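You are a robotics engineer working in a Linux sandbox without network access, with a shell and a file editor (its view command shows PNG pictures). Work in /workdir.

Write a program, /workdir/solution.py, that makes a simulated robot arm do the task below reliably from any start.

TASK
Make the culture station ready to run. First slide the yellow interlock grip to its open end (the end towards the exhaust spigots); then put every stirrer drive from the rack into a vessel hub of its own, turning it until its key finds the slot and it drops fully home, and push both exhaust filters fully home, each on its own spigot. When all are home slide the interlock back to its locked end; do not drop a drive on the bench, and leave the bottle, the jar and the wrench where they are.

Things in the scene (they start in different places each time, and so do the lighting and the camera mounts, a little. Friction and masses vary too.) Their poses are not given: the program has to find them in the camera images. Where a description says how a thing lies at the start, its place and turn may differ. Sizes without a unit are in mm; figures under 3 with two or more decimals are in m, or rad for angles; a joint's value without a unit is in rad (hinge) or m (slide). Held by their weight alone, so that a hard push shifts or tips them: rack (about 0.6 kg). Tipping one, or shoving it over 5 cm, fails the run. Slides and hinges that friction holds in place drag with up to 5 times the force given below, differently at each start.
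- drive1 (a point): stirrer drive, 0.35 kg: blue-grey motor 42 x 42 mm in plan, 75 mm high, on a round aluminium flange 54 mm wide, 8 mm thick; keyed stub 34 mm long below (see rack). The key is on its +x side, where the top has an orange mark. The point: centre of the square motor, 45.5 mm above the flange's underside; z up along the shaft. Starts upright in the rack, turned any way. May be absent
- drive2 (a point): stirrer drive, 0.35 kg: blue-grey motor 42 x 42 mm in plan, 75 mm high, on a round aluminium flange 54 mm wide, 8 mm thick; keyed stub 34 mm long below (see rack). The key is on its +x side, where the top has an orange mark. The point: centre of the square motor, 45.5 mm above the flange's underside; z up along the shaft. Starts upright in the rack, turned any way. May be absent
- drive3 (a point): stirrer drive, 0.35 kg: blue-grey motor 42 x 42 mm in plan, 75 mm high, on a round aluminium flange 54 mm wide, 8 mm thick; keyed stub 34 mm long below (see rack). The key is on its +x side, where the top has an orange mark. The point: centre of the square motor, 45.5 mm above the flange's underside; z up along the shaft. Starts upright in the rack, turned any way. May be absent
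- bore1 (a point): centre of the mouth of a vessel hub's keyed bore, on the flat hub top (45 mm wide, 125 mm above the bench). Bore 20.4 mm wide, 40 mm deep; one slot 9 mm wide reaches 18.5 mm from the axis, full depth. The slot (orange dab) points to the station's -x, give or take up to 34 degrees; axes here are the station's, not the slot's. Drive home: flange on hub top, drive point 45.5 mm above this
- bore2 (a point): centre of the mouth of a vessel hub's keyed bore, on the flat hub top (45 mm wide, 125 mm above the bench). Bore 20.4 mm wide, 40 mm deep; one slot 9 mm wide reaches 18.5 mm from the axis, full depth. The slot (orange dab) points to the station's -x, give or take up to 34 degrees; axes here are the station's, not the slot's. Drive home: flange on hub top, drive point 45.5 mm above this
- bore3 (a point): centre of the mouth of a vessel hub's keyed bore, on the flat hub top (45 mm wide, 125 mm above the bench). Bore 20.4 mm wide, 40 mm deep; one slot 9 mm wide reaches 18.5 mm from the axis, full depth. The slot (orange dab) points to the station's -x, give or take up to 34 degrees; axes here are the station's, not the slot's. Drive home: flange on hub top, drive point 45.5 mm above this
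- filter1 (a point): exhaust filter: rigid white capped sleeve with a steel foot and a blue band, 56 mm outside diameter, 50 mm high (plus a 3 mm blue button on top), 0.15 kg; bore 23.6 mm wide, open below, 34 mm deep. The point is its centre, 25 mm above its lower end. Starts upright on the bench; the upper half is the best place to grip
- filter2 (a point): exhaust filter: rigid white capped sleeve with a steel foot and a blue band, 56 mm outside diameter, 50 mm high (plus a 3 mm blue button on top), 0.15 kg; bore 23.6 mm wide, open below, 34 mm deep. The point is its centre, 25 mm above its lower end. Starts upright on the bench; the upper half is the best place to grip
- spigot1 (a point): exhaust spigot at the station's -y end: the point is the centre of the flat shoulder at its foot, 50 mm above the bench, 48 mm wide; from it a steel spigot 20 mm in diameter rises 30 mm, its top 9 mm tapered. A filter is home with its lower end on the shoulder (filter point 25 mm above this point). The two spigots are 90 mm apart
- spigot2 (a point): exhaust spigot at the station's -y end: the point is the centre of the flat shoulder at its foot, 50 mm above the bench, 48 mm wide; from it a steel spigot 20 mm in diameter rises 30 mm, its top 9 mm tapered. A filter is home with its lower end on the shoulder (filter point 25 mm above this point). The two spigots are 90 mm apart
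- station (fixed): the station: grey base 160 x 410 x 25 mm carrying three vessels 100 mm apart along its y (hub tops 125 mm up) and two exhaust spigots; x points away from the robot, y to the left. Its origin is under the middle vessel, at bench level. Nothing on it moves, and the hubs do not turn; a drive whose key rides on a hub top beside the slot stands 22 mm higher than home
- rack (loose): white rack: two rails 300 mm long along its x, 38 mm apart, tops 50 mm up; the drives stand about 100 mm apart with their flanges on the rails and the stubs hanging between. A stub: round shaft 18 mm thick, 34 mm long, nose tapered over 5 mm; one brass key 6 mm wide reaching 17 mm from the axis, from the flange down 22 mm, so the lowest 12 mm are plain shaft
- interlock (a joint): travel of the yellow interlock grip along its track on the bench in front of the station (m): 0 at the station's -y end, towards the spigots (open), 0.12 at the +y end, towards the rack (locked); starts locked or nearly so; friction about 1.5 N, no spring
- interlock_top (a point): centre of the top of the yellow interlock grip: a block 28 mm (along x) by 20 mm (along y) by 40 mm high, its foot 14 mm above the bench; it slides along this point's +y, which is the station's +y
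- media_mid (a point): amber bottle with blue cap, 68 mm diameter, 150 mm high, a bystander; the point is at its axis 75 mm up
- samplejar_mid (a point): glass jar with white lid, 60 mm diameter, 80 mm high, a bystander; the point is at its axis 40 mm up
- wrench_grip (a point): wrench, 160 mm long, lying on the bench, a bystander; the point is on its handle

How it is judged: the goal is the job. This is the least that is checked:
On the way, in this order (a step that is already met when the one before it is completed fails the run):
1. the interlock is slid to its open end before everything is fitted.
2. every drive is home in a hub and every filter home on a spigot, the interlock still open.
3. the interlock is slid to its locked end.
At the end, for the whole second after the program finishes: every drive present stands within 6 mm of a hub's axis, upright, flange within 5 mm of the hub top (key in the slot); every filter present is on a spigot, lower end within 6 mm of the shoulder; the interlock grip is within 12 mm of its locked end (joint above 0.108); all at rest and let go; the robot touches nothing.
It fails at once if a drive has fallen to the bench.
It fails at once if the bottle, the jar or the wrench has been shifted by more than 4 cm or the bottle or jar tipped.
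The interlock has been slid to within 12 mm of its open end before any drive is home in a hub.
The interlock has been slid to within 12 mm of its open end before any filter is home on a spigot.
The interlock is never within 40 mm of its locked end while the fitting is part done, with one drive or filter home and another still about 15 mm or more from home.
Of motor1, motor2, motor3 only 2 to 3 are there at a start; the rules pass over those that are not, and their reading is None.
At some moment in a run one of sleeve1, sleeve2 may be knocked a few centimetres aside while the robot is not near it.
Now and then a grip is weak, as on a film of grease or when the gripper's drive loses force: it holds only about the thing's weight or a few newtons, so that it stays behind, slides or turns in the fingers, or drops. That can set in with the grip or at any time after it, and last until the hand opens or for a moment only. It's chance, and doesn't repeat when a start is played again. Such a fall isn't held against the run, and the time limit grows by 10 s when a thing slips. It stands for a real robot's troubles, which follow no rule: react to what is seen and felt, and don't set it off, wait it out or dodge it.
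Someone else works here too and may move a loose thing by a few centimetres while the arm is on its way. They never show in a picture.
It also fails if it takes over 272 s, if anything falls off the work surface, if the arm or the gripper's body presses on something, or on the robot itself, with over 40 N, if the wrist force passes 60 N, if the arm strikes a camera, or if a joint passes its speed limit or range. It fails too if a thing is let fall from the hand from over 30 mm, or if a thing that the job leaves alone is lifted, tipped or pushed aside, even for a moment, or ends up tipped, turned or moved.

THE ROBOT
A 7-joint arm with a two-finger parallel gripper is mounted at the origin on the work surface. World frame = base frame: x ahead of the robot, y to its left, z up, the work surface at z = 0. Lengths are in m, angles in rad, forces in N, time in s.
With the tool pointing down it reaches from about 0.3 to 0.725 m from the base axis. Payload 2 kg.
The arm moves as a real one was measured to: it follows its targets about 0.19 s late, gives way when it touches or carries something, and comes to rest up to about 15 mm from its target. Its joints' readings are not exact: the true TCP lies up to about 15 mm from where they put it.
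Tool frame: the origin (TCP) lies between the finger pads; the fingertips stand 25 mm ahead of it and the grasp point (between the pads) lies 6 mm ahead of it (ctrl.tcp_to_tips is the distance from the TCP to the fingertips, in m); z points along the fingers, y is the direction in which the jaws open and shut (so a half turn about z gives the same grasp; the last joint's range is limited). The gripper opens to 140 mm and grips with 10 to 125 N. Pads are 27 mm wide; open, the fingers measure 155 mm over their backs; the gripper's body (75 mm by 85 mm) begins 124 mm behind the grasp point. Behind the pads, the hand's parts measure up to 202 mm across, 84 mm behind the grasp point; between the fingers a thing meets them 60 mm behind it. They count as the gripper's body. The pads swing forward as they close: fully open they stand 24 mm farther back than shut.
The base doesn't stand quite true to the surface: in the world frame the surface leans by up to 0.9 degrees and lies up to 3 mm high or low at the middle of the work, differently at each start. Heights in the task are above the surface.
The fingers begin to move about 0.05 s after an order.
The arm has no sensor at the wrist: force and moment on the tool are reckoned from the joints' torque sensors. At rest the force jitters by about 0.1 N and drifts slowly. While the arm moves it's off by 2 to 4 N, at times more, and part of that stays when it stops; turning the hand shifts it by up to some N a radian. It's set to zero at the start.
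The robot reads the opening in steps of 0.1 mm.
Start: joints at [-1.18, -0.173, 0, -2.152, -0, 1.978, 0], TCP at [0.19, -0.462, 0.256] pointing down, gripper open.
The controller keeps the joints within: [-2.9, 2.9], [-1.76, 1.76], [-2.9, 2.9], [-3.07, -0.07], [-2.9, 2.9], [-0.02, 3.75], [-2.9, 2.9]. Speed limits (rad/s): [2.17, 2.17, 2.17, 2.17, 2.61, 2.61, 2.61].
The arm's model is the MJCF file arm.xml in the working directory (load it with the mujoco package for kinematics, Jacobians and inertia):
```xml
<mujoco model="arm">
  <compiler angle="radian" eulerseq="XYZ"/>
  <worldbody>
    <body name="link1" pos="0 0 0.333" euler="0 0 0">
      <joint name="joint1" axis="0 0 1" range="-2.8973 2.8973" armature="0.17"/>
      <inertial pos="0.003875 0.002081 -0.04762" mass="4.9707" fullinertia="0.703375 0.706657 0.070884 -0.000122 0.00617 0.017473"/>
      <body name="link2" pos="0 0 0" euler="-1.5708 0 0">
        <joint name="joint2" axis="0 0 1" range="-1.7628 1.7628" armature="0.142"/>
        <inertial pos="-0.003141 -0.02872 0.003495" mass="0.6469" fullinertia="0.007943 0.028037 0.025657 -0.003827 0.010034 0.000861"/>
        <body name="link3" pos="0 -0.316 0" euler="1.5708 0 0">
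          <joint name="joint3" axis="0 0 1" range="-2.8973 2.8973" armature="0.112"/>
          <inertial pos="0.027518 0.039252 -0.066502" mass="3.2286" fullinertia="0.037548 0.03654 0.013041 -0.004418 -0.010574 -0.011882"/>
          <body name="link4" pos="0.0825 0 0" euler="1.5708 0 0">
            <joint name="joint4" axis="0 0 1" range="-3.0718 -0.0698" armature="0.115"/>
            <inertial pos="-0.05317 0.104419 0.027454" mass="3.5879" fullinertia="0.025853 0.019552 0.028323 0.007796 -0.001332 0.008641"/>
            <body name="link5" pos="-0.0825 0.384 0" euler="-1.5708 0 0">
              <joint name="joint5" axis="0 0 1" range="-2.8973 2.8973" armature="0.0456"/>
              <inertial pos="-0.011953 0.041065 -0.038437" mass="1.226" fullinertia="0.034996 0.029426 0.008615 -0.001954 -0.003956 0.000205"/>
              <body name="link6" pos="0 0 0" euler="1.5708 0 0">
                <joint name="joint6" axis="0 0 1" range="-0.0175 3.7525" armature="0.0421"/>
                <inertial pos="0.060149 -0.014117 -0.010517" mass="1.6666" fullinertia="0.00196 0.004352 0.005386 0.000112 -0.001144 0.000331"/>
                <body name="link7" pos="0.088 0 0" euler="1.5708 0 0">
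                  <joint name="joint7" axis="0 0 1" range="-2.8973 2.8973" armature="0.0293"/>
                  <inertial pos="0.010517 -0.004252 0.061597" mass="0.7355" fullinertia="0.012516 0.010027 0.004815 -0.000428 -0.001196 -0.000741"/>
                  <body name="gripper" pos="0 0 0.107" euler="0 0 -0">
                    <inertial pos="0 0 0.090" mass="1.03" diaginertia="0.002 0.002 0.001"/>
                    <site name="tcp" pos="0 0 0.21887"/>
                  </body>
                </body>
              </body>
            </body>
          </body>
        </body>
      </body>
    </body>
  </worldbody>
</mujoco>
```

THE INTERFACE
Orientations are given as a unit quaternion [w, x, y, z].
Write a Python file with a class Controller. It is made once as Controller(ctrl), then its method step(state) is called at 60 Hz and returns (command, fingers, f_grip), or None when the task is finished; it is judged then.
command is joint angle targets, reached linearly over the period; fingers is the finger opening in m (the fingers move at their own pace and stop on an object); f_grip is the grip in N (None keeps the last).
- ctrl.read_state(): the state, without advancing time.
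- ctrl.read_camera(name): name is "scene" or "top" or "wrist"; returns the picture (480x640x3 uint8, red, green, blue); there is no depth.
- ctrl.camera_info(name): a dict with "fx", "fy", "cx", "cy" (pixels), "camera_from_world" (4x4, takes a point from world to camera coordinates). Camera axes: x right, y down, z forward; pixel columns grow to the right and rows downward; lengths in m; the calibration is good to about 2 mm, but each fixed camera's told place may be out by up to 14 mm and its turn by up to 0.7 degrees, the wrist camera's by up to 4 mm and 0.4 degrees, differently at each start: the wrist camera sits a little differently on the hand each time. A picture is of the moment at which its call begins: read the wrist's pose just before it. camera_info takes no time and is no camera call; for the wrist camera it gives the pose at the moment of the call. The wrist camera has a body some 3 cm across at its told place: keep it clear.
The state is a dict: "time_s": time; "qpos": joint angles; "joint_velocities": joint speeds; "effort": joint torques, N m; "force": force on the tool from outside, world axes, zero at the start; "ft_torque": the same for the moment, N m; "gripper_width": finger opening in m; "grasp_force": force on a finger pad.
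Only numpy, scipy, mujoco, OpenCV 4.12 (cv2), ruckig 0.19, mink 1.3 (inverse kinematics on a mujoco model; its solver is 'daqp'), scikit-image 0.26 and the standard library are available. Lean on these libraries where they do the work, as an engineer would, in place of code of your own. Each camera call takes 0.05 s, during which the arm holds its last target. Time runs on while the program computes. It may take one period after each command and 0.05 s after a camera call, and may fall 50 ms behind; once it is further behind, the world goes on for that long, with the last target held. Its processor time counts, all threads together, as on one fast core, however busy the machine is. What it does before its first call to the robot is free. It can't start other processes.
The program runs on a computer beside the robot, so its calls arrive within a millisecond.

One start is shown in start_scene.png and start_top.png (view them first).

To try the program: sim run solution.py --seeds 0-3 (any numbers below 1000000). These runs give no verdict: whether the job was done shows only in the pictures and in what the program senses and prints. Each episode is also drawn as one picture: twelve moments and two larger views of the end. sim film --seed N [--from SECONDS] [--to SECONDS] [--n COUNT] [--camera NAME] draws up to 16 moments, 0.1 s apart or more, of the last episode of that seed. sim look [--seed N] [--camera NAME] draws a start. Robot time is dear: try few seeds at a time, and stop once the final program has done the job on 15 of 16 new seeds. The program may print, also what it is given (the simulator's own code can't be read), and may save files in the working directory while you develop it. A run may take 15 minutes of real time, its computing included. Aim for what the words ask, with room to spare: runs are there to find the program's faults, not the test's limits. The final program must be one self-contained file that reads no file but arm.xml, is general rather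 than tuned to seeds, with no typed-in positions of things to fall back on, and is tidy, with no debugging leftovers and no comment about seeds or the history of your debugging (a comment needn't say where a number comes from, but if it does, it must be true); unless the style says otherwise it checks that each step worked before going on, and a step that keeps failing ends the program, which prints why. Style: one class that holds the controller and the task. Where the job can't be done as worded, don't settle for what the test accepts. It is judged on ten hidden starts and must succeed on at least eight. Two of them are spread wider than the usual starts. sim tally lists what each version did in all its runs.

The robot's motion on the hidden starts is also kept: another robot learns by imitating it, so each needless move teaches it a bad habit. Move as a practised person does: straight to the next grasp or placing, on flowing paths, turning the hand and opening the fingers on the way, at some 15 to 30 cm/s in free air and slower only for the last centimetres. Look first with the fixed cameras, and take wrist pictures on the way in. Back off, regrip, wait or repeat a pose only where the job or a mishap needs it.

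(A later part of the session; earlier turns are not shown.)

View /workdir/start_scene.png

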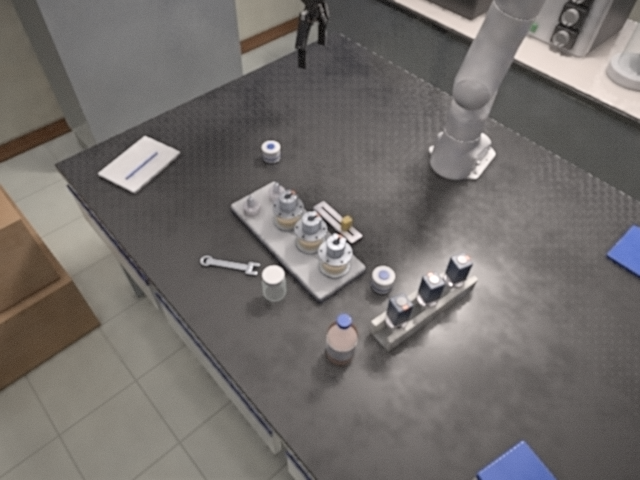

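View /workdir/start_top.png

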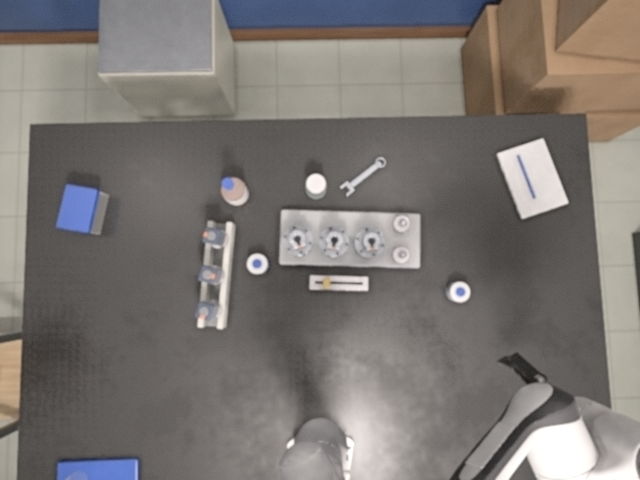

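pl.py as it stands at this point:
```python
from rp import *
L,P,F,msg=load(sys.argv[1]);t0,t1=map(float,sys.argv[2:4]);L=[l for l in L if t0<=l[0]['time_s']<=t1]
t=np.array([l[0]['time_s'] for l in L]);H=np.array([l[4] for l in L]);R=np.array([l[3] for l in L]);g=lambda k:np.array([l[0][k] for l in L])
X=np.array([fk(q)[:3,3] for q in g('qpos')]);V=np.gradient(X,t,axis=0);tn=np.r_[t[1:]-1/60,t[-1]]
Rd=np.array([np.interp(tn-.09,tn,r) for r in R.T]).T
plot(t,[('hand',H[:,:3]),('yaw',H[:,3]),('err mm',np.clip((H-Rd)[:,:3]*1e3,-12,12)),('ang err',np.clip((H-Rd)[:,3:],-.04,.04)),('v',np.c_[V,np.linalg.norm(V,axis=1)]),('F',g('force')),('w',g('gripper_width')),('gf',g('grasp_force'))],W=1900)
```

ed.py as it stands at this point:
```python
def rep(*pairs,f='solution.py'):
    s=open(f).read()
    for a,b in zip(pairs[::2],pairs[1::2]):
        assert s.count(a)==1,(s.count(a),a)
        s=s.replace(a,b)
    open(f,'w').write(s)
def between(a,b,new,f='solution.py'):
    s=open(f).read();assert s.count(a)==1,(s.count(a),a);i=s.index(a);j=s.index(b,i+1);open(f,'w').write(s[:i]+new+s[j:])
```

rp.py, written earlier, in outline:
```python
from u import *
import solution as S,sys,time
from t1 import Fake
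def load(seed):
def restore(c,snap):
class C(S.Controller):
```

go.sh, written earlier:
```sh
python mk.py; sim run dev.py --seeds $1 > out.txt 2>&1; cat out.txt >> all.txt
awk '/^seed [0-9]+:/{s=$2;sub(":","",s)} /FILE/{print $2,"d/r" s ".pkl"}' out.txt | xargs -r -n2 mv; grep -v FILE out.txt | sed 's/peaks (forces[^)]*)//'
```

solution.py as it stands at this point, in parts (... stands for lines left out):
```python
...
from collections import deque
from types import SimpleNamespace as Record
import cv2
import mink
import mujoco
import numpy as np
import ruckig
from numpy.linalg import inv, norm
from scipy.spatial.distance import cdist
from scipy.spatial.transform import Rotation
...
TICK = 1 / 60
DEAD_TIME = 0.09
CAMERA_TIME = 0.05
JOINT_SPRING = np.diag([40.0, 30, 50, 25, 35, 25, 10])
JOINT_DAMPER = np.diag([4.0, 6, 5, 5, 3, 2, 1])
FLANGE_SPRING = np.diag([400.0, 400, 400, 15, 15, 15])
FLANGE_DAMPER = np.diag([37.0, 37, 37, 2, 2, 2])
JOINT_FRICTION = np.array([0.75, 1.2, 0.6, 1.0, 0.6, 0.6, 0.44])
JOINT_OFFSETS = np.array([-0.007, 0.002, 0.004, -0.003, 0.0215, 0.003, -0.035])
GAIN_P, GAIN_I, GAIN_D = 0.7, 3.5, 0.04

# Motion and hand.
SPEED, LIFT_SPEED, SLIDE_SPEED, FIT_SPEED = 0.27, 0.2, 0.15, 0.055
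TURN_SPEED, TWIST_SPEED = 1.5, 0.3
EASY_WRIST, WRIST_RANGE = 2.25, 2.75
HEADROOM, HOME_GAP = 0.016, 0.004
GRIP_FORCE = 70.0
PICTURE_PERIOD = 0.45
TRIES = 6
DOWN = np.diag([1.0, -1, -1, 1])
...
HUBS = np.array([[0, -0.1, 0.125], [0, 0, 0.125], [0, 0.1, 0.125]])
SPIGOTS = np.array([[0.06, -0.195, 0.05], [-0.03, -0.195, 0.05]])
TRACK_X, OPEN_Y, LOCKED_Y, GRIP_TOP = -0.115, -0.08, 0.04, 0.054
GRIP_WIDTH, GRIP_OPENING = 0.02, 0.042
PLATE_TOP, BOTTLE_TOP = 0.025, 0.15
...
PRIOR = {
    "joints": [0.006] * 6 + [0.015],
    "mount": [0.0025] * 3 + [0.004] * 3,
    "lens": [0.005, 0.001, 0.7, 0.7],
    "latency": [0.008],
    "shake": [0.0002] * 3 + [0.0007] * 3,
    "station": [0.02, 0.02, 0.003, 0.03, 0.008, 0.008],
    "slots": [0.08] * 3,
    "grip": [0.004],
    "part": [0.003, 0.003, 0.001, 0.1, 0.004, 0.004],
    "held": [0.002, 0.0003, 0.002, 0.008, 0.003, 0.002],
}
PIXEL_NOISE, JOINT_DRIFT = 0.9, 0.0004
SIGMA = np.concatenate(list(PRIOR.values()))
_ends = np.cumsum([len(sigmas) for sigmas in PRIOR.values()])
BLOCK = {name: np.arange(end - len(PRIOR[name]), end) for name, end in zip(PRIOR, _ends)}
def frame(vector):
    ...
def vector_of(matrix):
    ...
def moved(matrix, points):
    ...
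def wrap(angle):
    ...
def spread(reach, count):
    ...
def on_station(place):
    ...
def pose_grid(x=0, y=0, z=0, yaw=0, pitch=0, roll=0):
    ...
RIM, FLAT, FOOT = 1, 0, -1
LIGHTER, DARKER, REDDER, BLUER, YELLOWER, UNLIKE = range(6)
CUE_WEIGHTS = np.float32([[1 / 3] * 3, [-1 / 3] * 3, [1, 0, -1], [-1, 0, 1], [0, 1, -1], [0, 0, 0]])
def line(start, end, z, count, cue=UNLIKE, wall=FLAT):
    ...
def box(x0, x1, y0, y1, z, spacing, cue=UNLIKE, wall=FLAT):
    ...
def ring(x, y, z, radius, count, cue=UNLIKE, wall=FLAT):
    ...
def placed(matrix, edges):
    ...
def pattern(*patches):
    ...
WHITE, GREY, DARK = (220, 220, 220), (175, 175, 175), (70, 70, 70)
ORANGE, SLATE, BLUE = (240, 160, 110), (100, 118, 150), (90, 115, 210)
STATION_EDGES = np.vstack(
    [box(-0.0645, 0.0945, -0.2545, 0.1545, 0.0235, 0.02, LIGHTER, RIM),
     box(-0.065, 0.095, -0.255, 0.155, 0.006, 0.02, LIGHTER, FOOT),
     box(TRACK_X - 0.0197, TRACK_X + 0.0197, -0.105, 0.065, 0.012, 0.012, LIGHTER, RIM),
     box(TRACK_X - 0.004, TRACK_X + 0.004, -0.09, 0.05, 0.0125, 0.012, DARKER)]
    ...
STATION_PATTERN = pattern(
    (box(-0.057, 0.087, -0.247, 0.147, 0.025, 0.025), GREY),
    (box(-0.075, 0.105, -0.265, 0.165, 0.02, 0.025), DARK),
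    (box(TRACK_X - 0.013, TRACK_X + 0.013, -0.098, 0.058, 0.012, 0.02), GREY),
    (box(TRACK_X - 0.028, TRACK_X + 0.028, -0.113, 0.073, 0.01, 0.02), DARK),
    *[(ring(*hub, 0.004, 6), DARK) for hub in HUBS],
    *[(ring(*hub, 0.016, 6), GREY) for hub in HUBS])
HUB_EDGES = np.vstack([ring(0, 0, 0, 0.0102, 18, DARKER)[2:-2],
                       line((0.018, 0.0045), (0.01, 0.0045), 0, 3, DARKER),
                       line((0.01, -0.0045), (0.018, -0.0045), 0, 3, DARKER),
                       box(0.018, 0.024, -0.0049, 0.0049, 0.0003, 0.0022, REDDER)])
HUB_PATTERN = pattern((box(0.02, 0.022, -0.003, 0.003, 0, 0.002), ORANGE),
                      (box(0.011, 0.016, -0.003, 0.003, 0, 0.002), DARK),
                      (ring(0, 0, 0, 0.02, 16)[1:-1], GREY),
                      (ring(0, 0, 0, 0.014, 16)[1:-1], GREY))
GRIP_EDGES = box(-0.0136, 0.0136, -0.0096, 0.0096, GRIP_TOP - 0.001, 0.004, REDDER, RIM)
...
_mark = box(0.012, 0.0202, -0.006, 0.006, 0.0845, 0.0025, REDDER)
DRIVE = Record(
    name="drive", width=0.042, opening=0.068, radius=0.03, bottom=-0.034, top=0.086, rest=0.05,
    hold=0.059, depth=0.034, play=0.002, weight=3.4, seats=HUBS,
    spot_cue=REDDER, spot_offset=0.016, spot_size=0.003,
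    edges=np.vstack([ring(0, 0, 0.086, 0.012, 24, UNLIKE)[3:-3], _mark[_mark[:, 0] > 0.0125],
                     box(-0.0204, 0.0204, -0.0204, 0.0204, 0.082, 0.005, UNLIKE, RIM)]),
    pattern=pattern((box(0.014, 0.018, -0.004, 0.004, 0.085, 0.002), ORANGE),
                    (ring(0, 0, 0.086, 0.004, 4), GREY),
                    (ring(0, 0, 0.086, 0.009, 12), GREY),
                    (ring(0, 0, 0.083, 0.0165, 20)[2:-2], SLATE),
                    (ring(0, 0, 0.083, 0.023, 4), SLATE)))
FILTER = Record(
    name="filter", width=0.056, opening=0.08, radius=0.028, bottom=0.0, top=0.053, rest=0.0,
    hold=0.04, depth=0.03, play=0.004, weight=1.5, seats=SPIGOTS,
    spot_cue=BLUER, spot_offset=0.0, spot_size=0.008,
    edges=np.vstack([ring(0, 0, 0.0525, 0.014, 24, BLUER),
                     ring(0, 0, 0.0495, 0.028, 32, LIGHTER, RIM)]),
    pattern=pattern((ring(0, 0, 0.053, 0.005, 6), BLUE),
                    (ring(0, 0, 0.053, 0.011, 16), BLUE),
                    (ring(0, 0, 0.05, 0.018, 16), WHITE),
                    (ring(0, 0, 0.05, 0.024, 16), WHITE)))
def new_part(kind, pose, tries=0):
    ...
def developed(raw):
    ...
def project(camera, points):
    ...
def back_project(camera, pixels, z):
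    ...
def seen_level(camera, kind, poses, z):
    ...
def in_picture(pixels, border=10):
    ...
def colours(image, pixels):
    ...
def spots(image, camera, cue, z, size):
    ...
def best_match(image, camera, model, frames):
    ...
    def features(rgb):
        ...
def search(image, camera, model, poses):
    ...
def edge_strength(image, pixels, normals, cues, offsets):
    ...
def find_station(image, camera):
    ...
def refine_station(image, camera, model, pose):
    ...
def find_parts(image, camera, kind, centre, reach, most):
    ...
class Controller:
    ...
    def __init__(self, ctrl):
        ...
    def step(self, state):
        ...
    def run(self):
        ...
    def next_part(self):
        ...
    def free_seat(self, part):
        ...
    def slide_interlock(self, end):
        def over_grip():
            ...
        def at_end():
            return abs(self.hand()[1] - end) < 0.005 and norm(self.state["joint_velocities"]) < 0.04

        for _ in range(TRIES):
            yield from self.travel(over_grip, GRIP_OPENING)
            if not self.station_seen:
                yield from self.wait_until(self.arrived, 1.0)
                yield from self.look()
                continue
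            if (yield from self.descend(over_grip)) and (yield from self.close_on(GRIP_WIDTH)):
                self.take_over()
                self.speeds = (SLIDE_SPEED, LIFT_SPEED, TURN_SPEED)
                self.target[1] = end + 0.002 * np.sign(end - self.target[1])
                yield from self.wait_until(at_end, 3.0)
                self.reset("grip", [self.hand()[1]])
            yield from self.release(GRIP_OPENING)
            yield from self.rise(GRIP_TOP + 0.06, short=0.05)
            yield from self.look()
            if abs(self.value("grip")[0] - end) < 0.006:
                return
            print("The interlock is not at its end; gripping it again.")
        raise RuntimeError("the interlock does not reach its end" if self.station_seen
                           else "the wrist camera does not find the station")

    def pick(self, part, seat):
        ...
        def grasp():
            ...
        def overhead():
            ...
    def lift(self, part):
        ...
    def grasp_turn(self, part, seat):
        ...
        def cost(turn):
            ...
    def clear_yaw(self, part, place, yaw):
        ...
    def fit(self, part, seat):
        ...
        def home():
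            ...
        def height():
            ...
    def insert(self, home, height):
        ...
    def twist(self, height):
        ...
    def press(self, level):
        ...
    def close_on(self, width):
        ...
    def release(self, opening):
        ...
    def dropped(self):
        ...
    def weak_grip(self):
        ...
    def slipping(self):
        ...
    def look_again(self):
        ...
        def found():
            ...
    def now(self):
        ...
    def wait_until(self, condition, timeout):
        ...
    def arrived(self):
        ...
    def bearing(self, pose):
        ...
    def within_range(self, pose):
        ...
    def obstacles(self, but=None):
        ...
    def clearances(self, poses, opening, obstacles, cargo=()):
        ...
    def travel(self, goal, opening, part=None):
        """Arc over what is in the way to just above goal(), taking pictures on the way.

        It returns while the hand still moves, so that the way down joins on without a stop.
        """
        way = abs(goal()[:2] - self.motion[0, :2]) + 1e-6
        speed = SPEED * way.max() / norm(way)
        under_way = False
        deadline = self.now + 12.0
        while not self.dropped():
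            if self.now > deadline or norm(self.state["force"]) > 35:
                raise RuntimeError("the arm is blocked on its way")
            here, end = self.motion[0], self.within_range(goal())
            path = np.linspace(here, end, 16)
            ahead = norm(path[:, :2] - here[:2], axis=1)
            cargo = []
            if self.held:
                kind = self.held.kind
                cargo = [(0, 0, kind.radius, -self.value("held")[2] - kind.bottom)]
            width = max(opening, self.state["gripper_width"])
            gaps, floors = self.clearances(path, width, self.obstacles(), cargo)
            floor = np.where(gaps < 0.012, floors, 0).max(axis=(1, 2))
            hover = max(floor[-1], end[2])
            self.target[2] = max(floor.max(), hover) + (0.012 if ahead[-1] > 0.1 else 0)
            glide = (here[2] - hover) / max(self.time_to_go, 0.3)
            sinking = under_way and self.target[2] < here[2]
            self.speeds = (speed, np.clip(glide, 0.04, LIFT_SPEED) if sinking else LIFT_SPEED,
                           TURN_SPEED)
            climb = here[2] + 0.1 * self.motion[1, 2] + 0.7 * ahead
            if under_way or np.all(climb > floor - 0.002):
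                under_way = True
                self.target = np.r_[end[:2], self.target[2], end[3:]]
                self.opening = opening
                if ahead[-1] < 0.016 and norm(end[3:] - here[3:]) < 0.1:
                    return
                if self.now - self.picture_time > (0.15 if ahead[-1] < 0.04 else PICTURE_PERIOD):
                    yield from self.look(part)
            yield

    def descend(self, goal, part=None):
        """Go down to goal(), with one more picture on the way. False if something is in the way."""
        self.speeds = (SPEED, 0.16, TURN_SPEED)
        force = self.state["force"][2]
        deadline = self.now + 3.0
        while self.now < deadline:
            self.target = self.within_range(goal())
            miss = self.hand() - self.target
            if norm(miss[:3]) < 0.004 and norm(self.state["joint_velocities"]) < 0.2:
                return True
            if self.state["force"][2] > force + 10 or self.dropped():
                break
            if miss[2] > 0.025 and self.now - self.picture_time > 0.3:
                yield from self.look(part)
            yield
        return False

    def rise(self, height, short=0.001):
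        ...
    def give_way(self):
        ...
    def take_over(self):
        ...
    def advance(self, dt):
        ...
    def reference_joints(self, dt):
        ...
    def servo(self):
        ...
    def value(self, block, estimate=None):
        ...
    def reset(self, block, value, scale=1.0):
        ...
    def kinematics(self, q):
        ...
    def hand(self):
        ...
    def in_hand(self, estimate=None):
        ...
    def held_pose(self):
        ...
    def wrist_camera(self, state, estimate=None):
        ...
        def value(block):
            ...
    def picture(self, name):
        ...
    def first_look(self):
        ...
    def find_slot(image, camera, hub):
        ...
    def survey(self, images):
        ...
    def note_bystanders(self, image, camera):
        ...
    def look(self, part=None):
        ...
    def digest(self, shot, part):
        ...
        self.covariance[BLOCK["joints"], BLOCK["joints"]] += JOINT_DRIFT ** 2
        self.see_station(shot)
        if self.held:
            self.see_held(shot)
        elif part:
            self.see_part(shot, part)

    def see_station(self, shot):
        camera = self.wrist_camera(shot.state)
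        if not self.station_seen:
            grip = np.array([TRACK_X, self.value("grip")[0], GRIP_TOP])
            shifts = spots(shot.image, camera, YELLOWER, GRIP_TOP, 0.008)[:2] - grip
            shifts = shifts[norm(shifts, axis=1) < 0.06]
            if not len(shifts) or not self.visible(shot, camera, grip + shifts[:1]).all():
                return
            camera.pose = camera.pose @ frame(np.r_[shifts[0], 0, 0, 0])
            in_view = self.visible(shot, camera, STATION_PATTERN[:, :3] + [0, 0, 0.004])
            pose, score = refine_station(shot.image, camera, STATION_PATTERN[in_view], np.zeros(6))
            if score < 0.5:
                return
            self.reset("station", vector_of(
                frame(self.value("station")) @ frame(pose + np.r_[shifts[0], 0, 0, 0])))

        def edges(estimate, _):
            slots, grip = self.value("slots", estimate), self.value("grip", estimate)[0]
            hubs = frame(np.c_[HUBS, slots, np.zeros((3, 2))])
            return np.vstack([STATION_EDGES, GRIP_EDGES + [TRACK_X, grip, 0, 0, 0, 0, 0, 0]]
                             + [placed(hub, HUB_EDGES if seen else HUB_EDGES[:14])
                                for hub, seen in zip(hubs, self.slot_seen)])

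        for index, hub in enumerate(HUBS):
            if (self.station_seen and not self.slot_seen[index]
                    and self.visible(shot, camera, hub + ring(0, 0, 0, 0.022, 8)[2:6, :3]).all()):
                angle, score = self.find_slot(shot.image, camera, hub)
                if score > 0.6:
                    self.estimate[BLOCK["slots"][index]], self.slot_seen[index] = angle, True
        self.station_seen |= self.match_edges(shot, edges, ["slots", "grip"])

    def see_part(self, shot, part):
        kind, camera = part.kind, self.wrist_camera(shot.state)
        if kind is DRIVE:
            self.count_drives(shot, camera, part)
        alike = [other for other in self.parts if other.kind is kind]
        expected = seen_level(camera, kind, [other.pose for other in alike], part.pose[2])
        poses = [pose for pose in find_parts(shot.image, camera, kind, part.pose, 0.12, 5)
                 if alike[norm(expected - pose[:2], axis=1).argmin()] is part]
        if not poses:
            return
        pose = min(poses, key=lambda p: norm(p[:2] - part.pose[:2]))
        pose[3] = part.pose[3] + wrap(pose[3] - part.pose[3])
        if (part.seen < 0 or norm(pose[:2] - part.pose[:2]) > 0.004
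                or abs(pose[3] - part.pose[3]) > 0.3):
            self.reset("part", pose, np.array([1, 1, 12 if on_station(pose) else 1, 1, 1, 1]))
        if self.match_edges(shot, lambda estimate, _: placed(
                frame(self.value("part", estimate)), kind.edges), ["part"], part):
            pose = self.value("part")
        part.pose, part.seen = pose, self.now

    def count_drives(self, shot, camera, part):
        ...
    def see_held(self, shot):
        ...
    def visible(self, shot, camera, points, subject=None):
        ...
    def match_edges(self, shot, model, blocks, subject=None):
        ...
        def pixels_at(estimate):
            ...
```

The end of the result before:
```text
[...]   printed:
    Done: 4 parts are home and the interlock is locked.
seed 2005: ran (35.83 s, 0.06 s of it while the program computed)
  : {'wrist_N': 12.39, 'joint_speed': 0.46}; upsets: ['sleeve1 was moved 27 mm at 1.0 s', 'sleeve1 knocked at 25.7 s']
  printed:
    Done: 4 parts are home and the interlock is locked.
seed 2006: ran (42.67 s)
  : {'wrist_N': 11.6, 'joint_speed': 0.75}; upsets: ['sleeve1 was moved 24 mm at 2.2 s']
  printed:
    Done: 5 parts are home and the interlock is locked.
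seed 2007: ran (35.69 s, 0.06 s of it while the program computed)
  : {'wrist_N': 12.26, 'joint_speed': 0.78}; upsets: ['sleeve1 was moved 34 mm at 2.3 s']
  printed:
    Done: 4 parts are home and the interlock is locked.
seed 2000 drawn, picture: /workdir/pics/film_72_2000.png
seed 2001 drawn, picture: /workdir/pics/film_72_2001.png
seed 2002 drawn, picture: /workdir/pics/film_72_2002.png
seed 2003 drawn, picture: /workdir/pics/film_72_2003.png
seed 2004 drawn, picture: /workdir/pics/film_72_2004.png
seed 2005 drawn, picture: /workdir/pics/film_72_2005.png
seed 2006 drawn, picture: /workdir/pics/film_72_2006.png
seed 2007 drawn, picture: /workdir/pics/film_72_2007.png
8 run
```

```bash
cd /workdir; export OMP_NUM_THREADS=1 OPENBLAS_NUM_THREADS=1; sim film --seed 2003 --from 0.8 --to 3.2 --n 12 --camera wrist; sim tally | tail -1; python mk.py; cat >> dev.py <<'E'
_D=Controller
class Controller(_D):
    def run(s):
        s.first_look();print(s.value('station'),s.value('grip'),list(s.fixed_cameras),[p.pose[:2].round(3) for p in s.parts]);yield from s.slide_interlock(OPEN_Y)
E
sed 's/python mk.py; //' go.sh > go2.sh; sh go2.sh 2003; python rp.py 2003 0 6; python pl.py 2003 0 6
```

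View /workdir/pics/a.png

View /workdir/pics/film_72_2003.png

```text
picture: /workdir/pics/part_0_2003.png
version 15, solution.py as it stands: 8 runs, on seeds 2000-2007; peak wrist force 46 N, highest fall 0 mm, largest shift of a thing to be left alone 0 mm
seed 2003: ran (5.86 s, 0.09 s of it while the program computed)
  : {'wrist_N': 7.53, 'joint_speed': 0.33}
  printed:
    0.2 [ 0.54965189 -0.00881898  0.          0.09871976  0.          0.        ] [0.01530972] ['top', 'scene'] [array([-0.163,  0.313]), array([-0.061,  0.311]), array([0.033, 0.309]), array([0.02 , 0.216]), array([-0.234, -0.423])]
seed 2003 drawn, picture: /workdir/pics/film_73_2003.png
1 run
0.21 18ms [] hand [ -398.  -415.   254. -1255.     1.    19.] grip [0.0153]
0.72 9ms [] hand [ -354.  -360.   225. -1065.     3.    18.] grip [0.0153]
1.24 21ms [] hand [-284. -243.  192. -748.   -0.   14.] grip [0.0153]
1.77 38ms [('slots', 48, 1)] hand [-217. -111.  159. -408.    8.   15.] grip [0.0147]
2.21 26ms [('slots', 38, 1)] hand [-149.  -27.  126. -153.    1.    4.] grip [0.0153]
2.59 26ms [('slots', 46, 1)] hand [-115.   15.   94.    0.    4.    2.] grip [0.0155]
4.51 27ms [('slots', 47, 1)] hand [-115.  -81.   55.   -0.    1.    0.] grip [-0.0803]
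```

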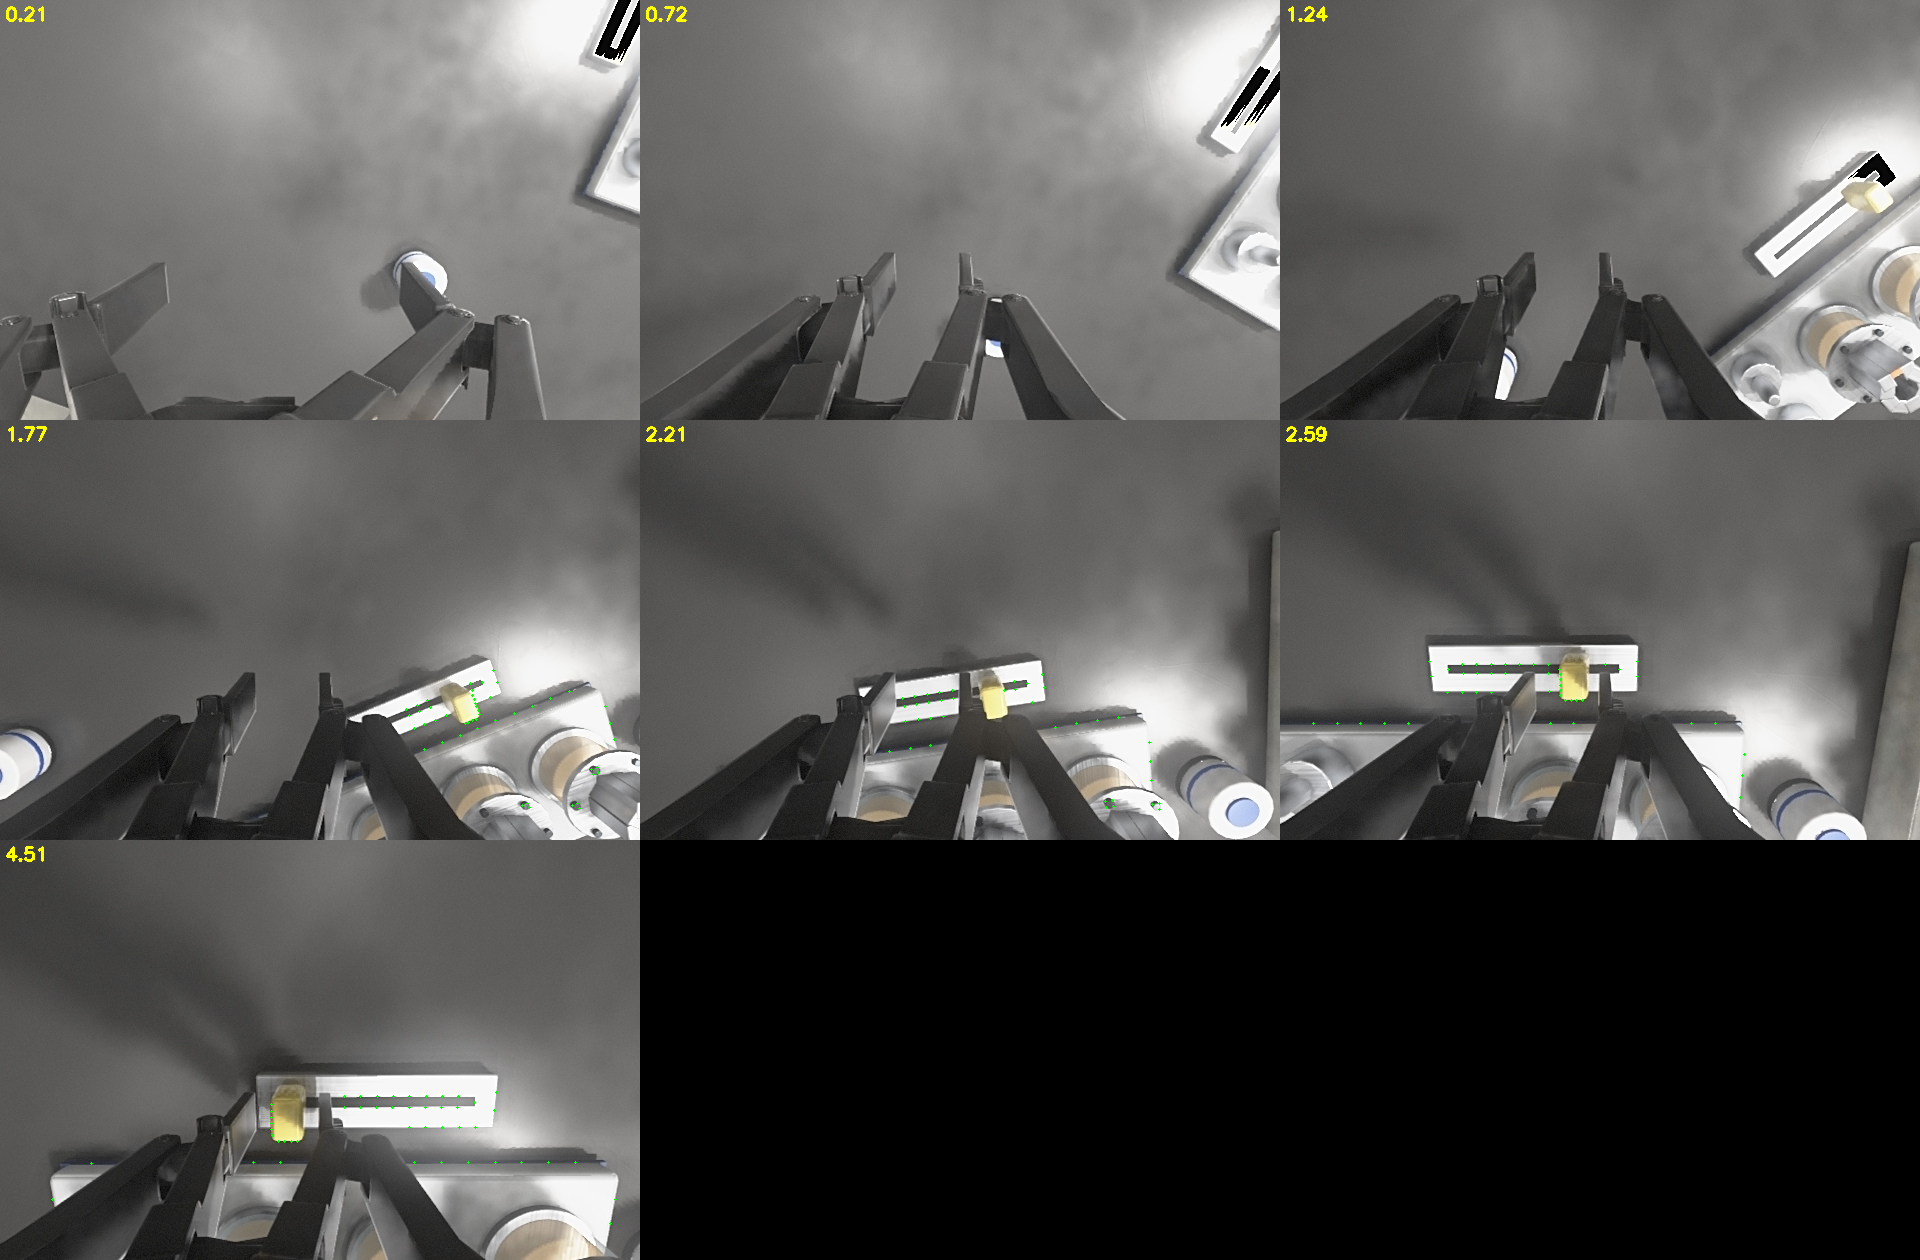

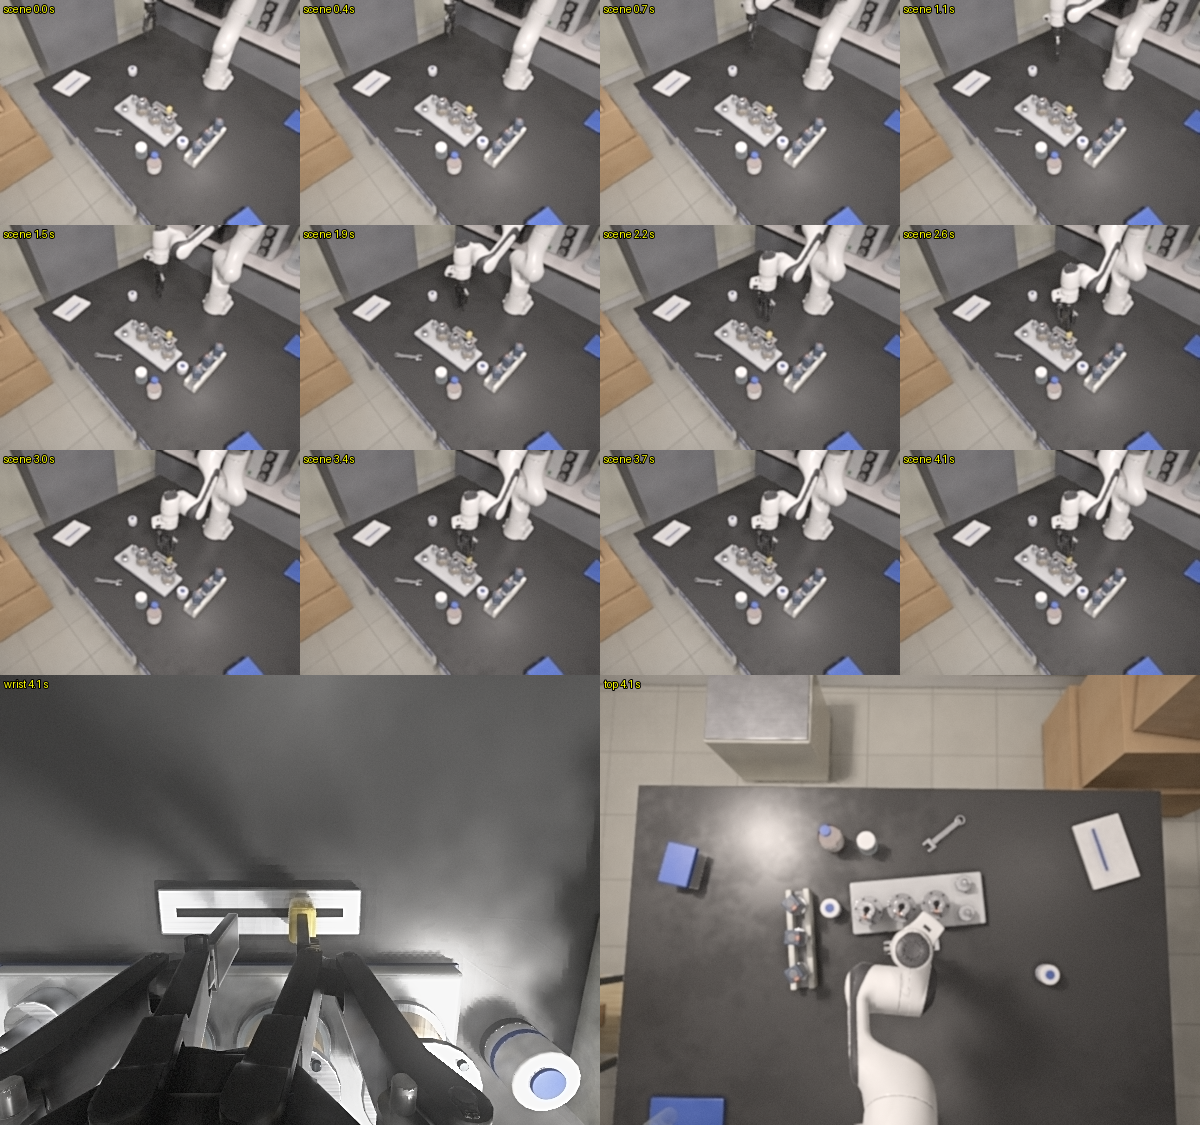

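```bash
cd /workdir; export OMP_NUM_THREADS=1 OPENBLAS_NUM_THREADS=1; python - <<'E'
from ed import *
between('    def see_station','        def edges(','''    def place_station(self, shot):
        """Search for the station around its grip; start afresh if that beats the estimate."""
        camera = self.wrist_camera(shot.state)
        grip = self.spot_grip(shot, camera)
        if grip is None:
            return
        guess = np.r_[grip - [TRACK_X, self.value("grip")[0]], 0, 0, 0, 0]
        points = moved(frame(guess), STATION_PATTERN[:, :3]) + [0, 0, 0.004]
        model = STATION_PATTERN[self.visible(shot, camera, points)]
        if len(model) < 20:
            return
        pose, score = refine_station(shot.image, camera, model, guess)
        _, present = search(shot.image, camera, model, pose_grid())
        better = norm(moved(frame(pose), np.r_[grip, 0][None])[0, :2] - grip) > 0.007
        if score > 0.5 and (not self.station_seen or (better and score > present + 0.02)):
            station = vector_of(frame(self.value("station")) @ frame(pose))
            for block in PRIOR:
                self.reset(block, station if block == "station" else self.value(block))

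    def spot_grip(self, shot, camera):
        """Where in plan the yellow grip shows, if it is in full view."""
        expected = [TRACK_X, self.value("grip")[0]]
        for spot in spots(shot.image, camera, YELLOWER, GRIP_TOP - 0.01, 0.008)[:3]:
            if (norm(spot[:2] - expected) < 0.06 and in_picture(project(camera, spot[None]), 70)[0]
                    and self.visible(shot, camera, np.r_[spot[:2], GRIP_TOP][None])[0]):
                return spot[:2]
        return None

    def see_station(self, shot):
        if not any(self.slot_seen) and not self.held:
            self.place_station(shot)
        camera = self.wrist_camera(shot.state)
        grip = None if self.held else self.spot_grip(shot, camera)
        if grip is None and not self.station_seen:
            return
        if (grip is not None and abs(grip[0] - TRACK_X) < 0.01
                and abs(grip[1] - camera.hand[1, 3]) < 0.07
                and abs(grip[1] - self.value("grip")[0]) > 0.007):
            self.reset("grip", grip[1])

''')
rep('''            print("The interlock is not at its end; gripping it again.")
''','''            print("The interlock is not at its end; gripping it again.")
            yield from self.wait_until(self.arrived, 1.0)
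            yield from self.look()
''','self.speeds = (SPEED, 0.16, TURN_SPEED)','self.speeds = (SPEED, FIT_SPEED if self.held else DESCENT_SPEED, TURN_SPEED)',
'SPEED, LIFT_SPEED, SLIDE_SPEED, FIT_SPEED = 0.27, 0.2, 0.15, 0.055','SPEED, LIFT_SPEED, DESCENT_SPEED, SLIDE_SPEED, FIT_SPEED = 0.27, 0.2, 0.15, 0.15, 0.055',
'''            pose = self.value("part")
        part.pose, part.seen = pose, self.now
''','''            part.pose, part.seen = self.value("part"), self.now
        elif norm(pose[:2] - part.pose[:2]) < 0.02:
            part.pose, part.seen = pose, self.now
''','''        better = norm(''','''        elsewhere = norm(''','(better and score','(elsewhere and score',
'''            if self.now > deadline or norm(self.state["force"]) > 35:
''','''            force += 0.3 * (norm(self.state["force"]) - force)
            if self.now > deadline or force > 35:
''','        under_way = False\n','        under_way, force = False, 0.0\n')
E
cat > acq.py <<'E'
from rp import *
import multiprocessing as mp
def run(sd):
    L,P,F,msg=load(sd);P=[p for p in P if p[0]['time_s']<3.4];rng=np.random.default_rng(sd);out=[];ims=[S.developed(p[1]) for p in P]
    for trial in range(10):
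        c=S.Controller(Fake(pickle.load(open('d/s0.pkl','rb'))));restore(c,P[0][2]);e=c.estimate.copy()
        for b in S.PRIOR:c.reset(b,S.JOINT_OFFSETS if b=='joints' else e[S.BLOCK[b]])
        if 0<trial<6:c.estimate[S.BLOCK['station']]+=rng.normal(size=6)*[.006,.006,0,.015,0,0];c.estimate[S.BLOCK['grip']]+=rng.normal()*.005
        done=trial<6
        for p,im in zip(P,ims):
            c.state=p[0];c.digest(S.Record(state=p[0],image=im),None)
            if not done and c.station_seen:done=True;c.estimate[S.BLOCK['station'][1]]+=[.022,-.022,.012,-.012][trial-6]
        h=c.hand();out.append([h[0],h[1],h[2],c.value('grip')[0]-h[1]])
    o=np.array(out)*1e3;o-=np.median(o[:6],0);return sd,o
if __name__=='__main__':
  for sd,o in mp.Pool(4).map(run,[0,1,2,3,4,5,6,7,8,9,10,11,12,13,14,15,16,17,2003]):print(sd,'perturbed',abs(o[:6]).max(0).round(1),'wrong fix: y',o[6:,1].round(),'grip',o[6:,3].round(),'xz',abs(o[6:,[0,2]]).max(0).round())
E
python acq.py;  python rs.py 14 15 16 17 | grep fail
```

```text
0 perturbed [1.2 1.2 1.8 0.5] wrong fix: y [-0.  1. -0.  1.] grip [ 2. -0.  1. -0.] xz [3. 3.]
1 perturbed [1.6 0.7 0.2 0.1] wrong fix: y [ 1. -0.  1.  0.] grip [-0.  0. -0.  0.] xz [1. 0.]
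2 perturbed [0.2 0.7 0.6 0.1] wrong fix: y [ 0. -0.  0. -1.] grip [ 0.  0. -0.  0.] xz [2. 2.]
3 perturbed [0.2 0.5 0.5 8.2] wrong fix: y [0. 0. 1. 7.] grip [ 0.  1.  0. -0.] xz [2. 2.]
4 perturbed [0.4 0.4 0.6 0.5] wrong fix: y [ 0.  0. -0.  0.] grip [1. 0. 0. 0.] xz [1. 0.]
5 perturbed [0.2 0.9 0.9 1.1] wrong fix: y [1. 1. 1. 1.] grip [-0. -0. -0. -0.] xz [0. 0.]
6 perturbed [1.3 1.  1.7 1. ] wrong fix: y [-1. -0. -0.  0.] grip [1. 0. 1. 0.] xz [1. 2.]
7 perturbed [0.7 0.7 0.8 0.4] wrong fix: y [ 0. -0.  0. -0.] grip [-0. -0. -0. -0.] xz [1. 0.]
8 perturbed [0.5 0.6 0.5 0.1] wrong fix: y [1. 0. 0. 0.] grip [-0.  0. -0.  0.] xz [0. 0.]
9 perturbed [1.6 1.4 0.8 0.5] wrong fix: y [ 0. -1.  1.  1.] grip [-1.  0. -1. -0.] xz [5. 1.]
10 perturbed [1.  2.3 1.4 0.3] wrong fix: y [ 0. -1.  0. -1.] grip [-1. -0. -1. -0.] xz [1. 1.]
11 perturbed [0.5 1.  0.4 0.4] wrong fix: y [-0.  1.  0.  1.] grip [ 0. -0.  0. -0.] xz [1. 1.]
12 perturbed [1.2 2.  1.9 0.7] wrong fix: y [-2. -2.  0. -1.] grip [1. 1. 0. 1.] xz [1. 0.]
13 perturbed [0.7 2.  1.6 1.2] wrong fix: y [-2. -1. -1. -1.] grip [1. 0. 1. 1.] xz [1. 0.]
14 perturbed [0.5 1.1 0.5 0.5] wrong fix: y [ 0. -1.  0. -1.] grip [0. 1. 0. 1.] xz [0. 1.]
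15 perturbed [1.1 1.9 2.  1.3] wrong fix: y [5. 1. 1. 1.] grip [ 1. -0.  0.  0.] xz [2. 4.]
16 perturbed [3.4 1.4 3.2 2. ] wrong fix: y [-0. -1.  3. -0.] grip [ 0.  0. -0.  0.] xz [6. 4.]
17 perturbed [ 1.2 25.   0.9  0.7] wrong fix: y [0. 0. 0. 0.] grip [-0. -0. -0. -0.] xz [1. 0.]
2003 perturbed [1.  1.1 0.5 4.8] wrong fix: y [ 0. -2. -7. -2.] grip [3. 5. 3. 5.] xz [3. 1.]
fail 5.5917 ['part'] 43
fail 5.825 ['part'] 40
fail 11.775 ['slots', 'grip'] 38
fail 11.775 ['part'] 56
fail 20.9083 ['slots', 'grip'] 112
fail 28.1417 ['slots', 'grip'] 82
fail 28.5083 ['slots', 'grip'] 143
fail 31.475 ['slots', 'grip'] 93
fail 31.925 ['part'] 37
```

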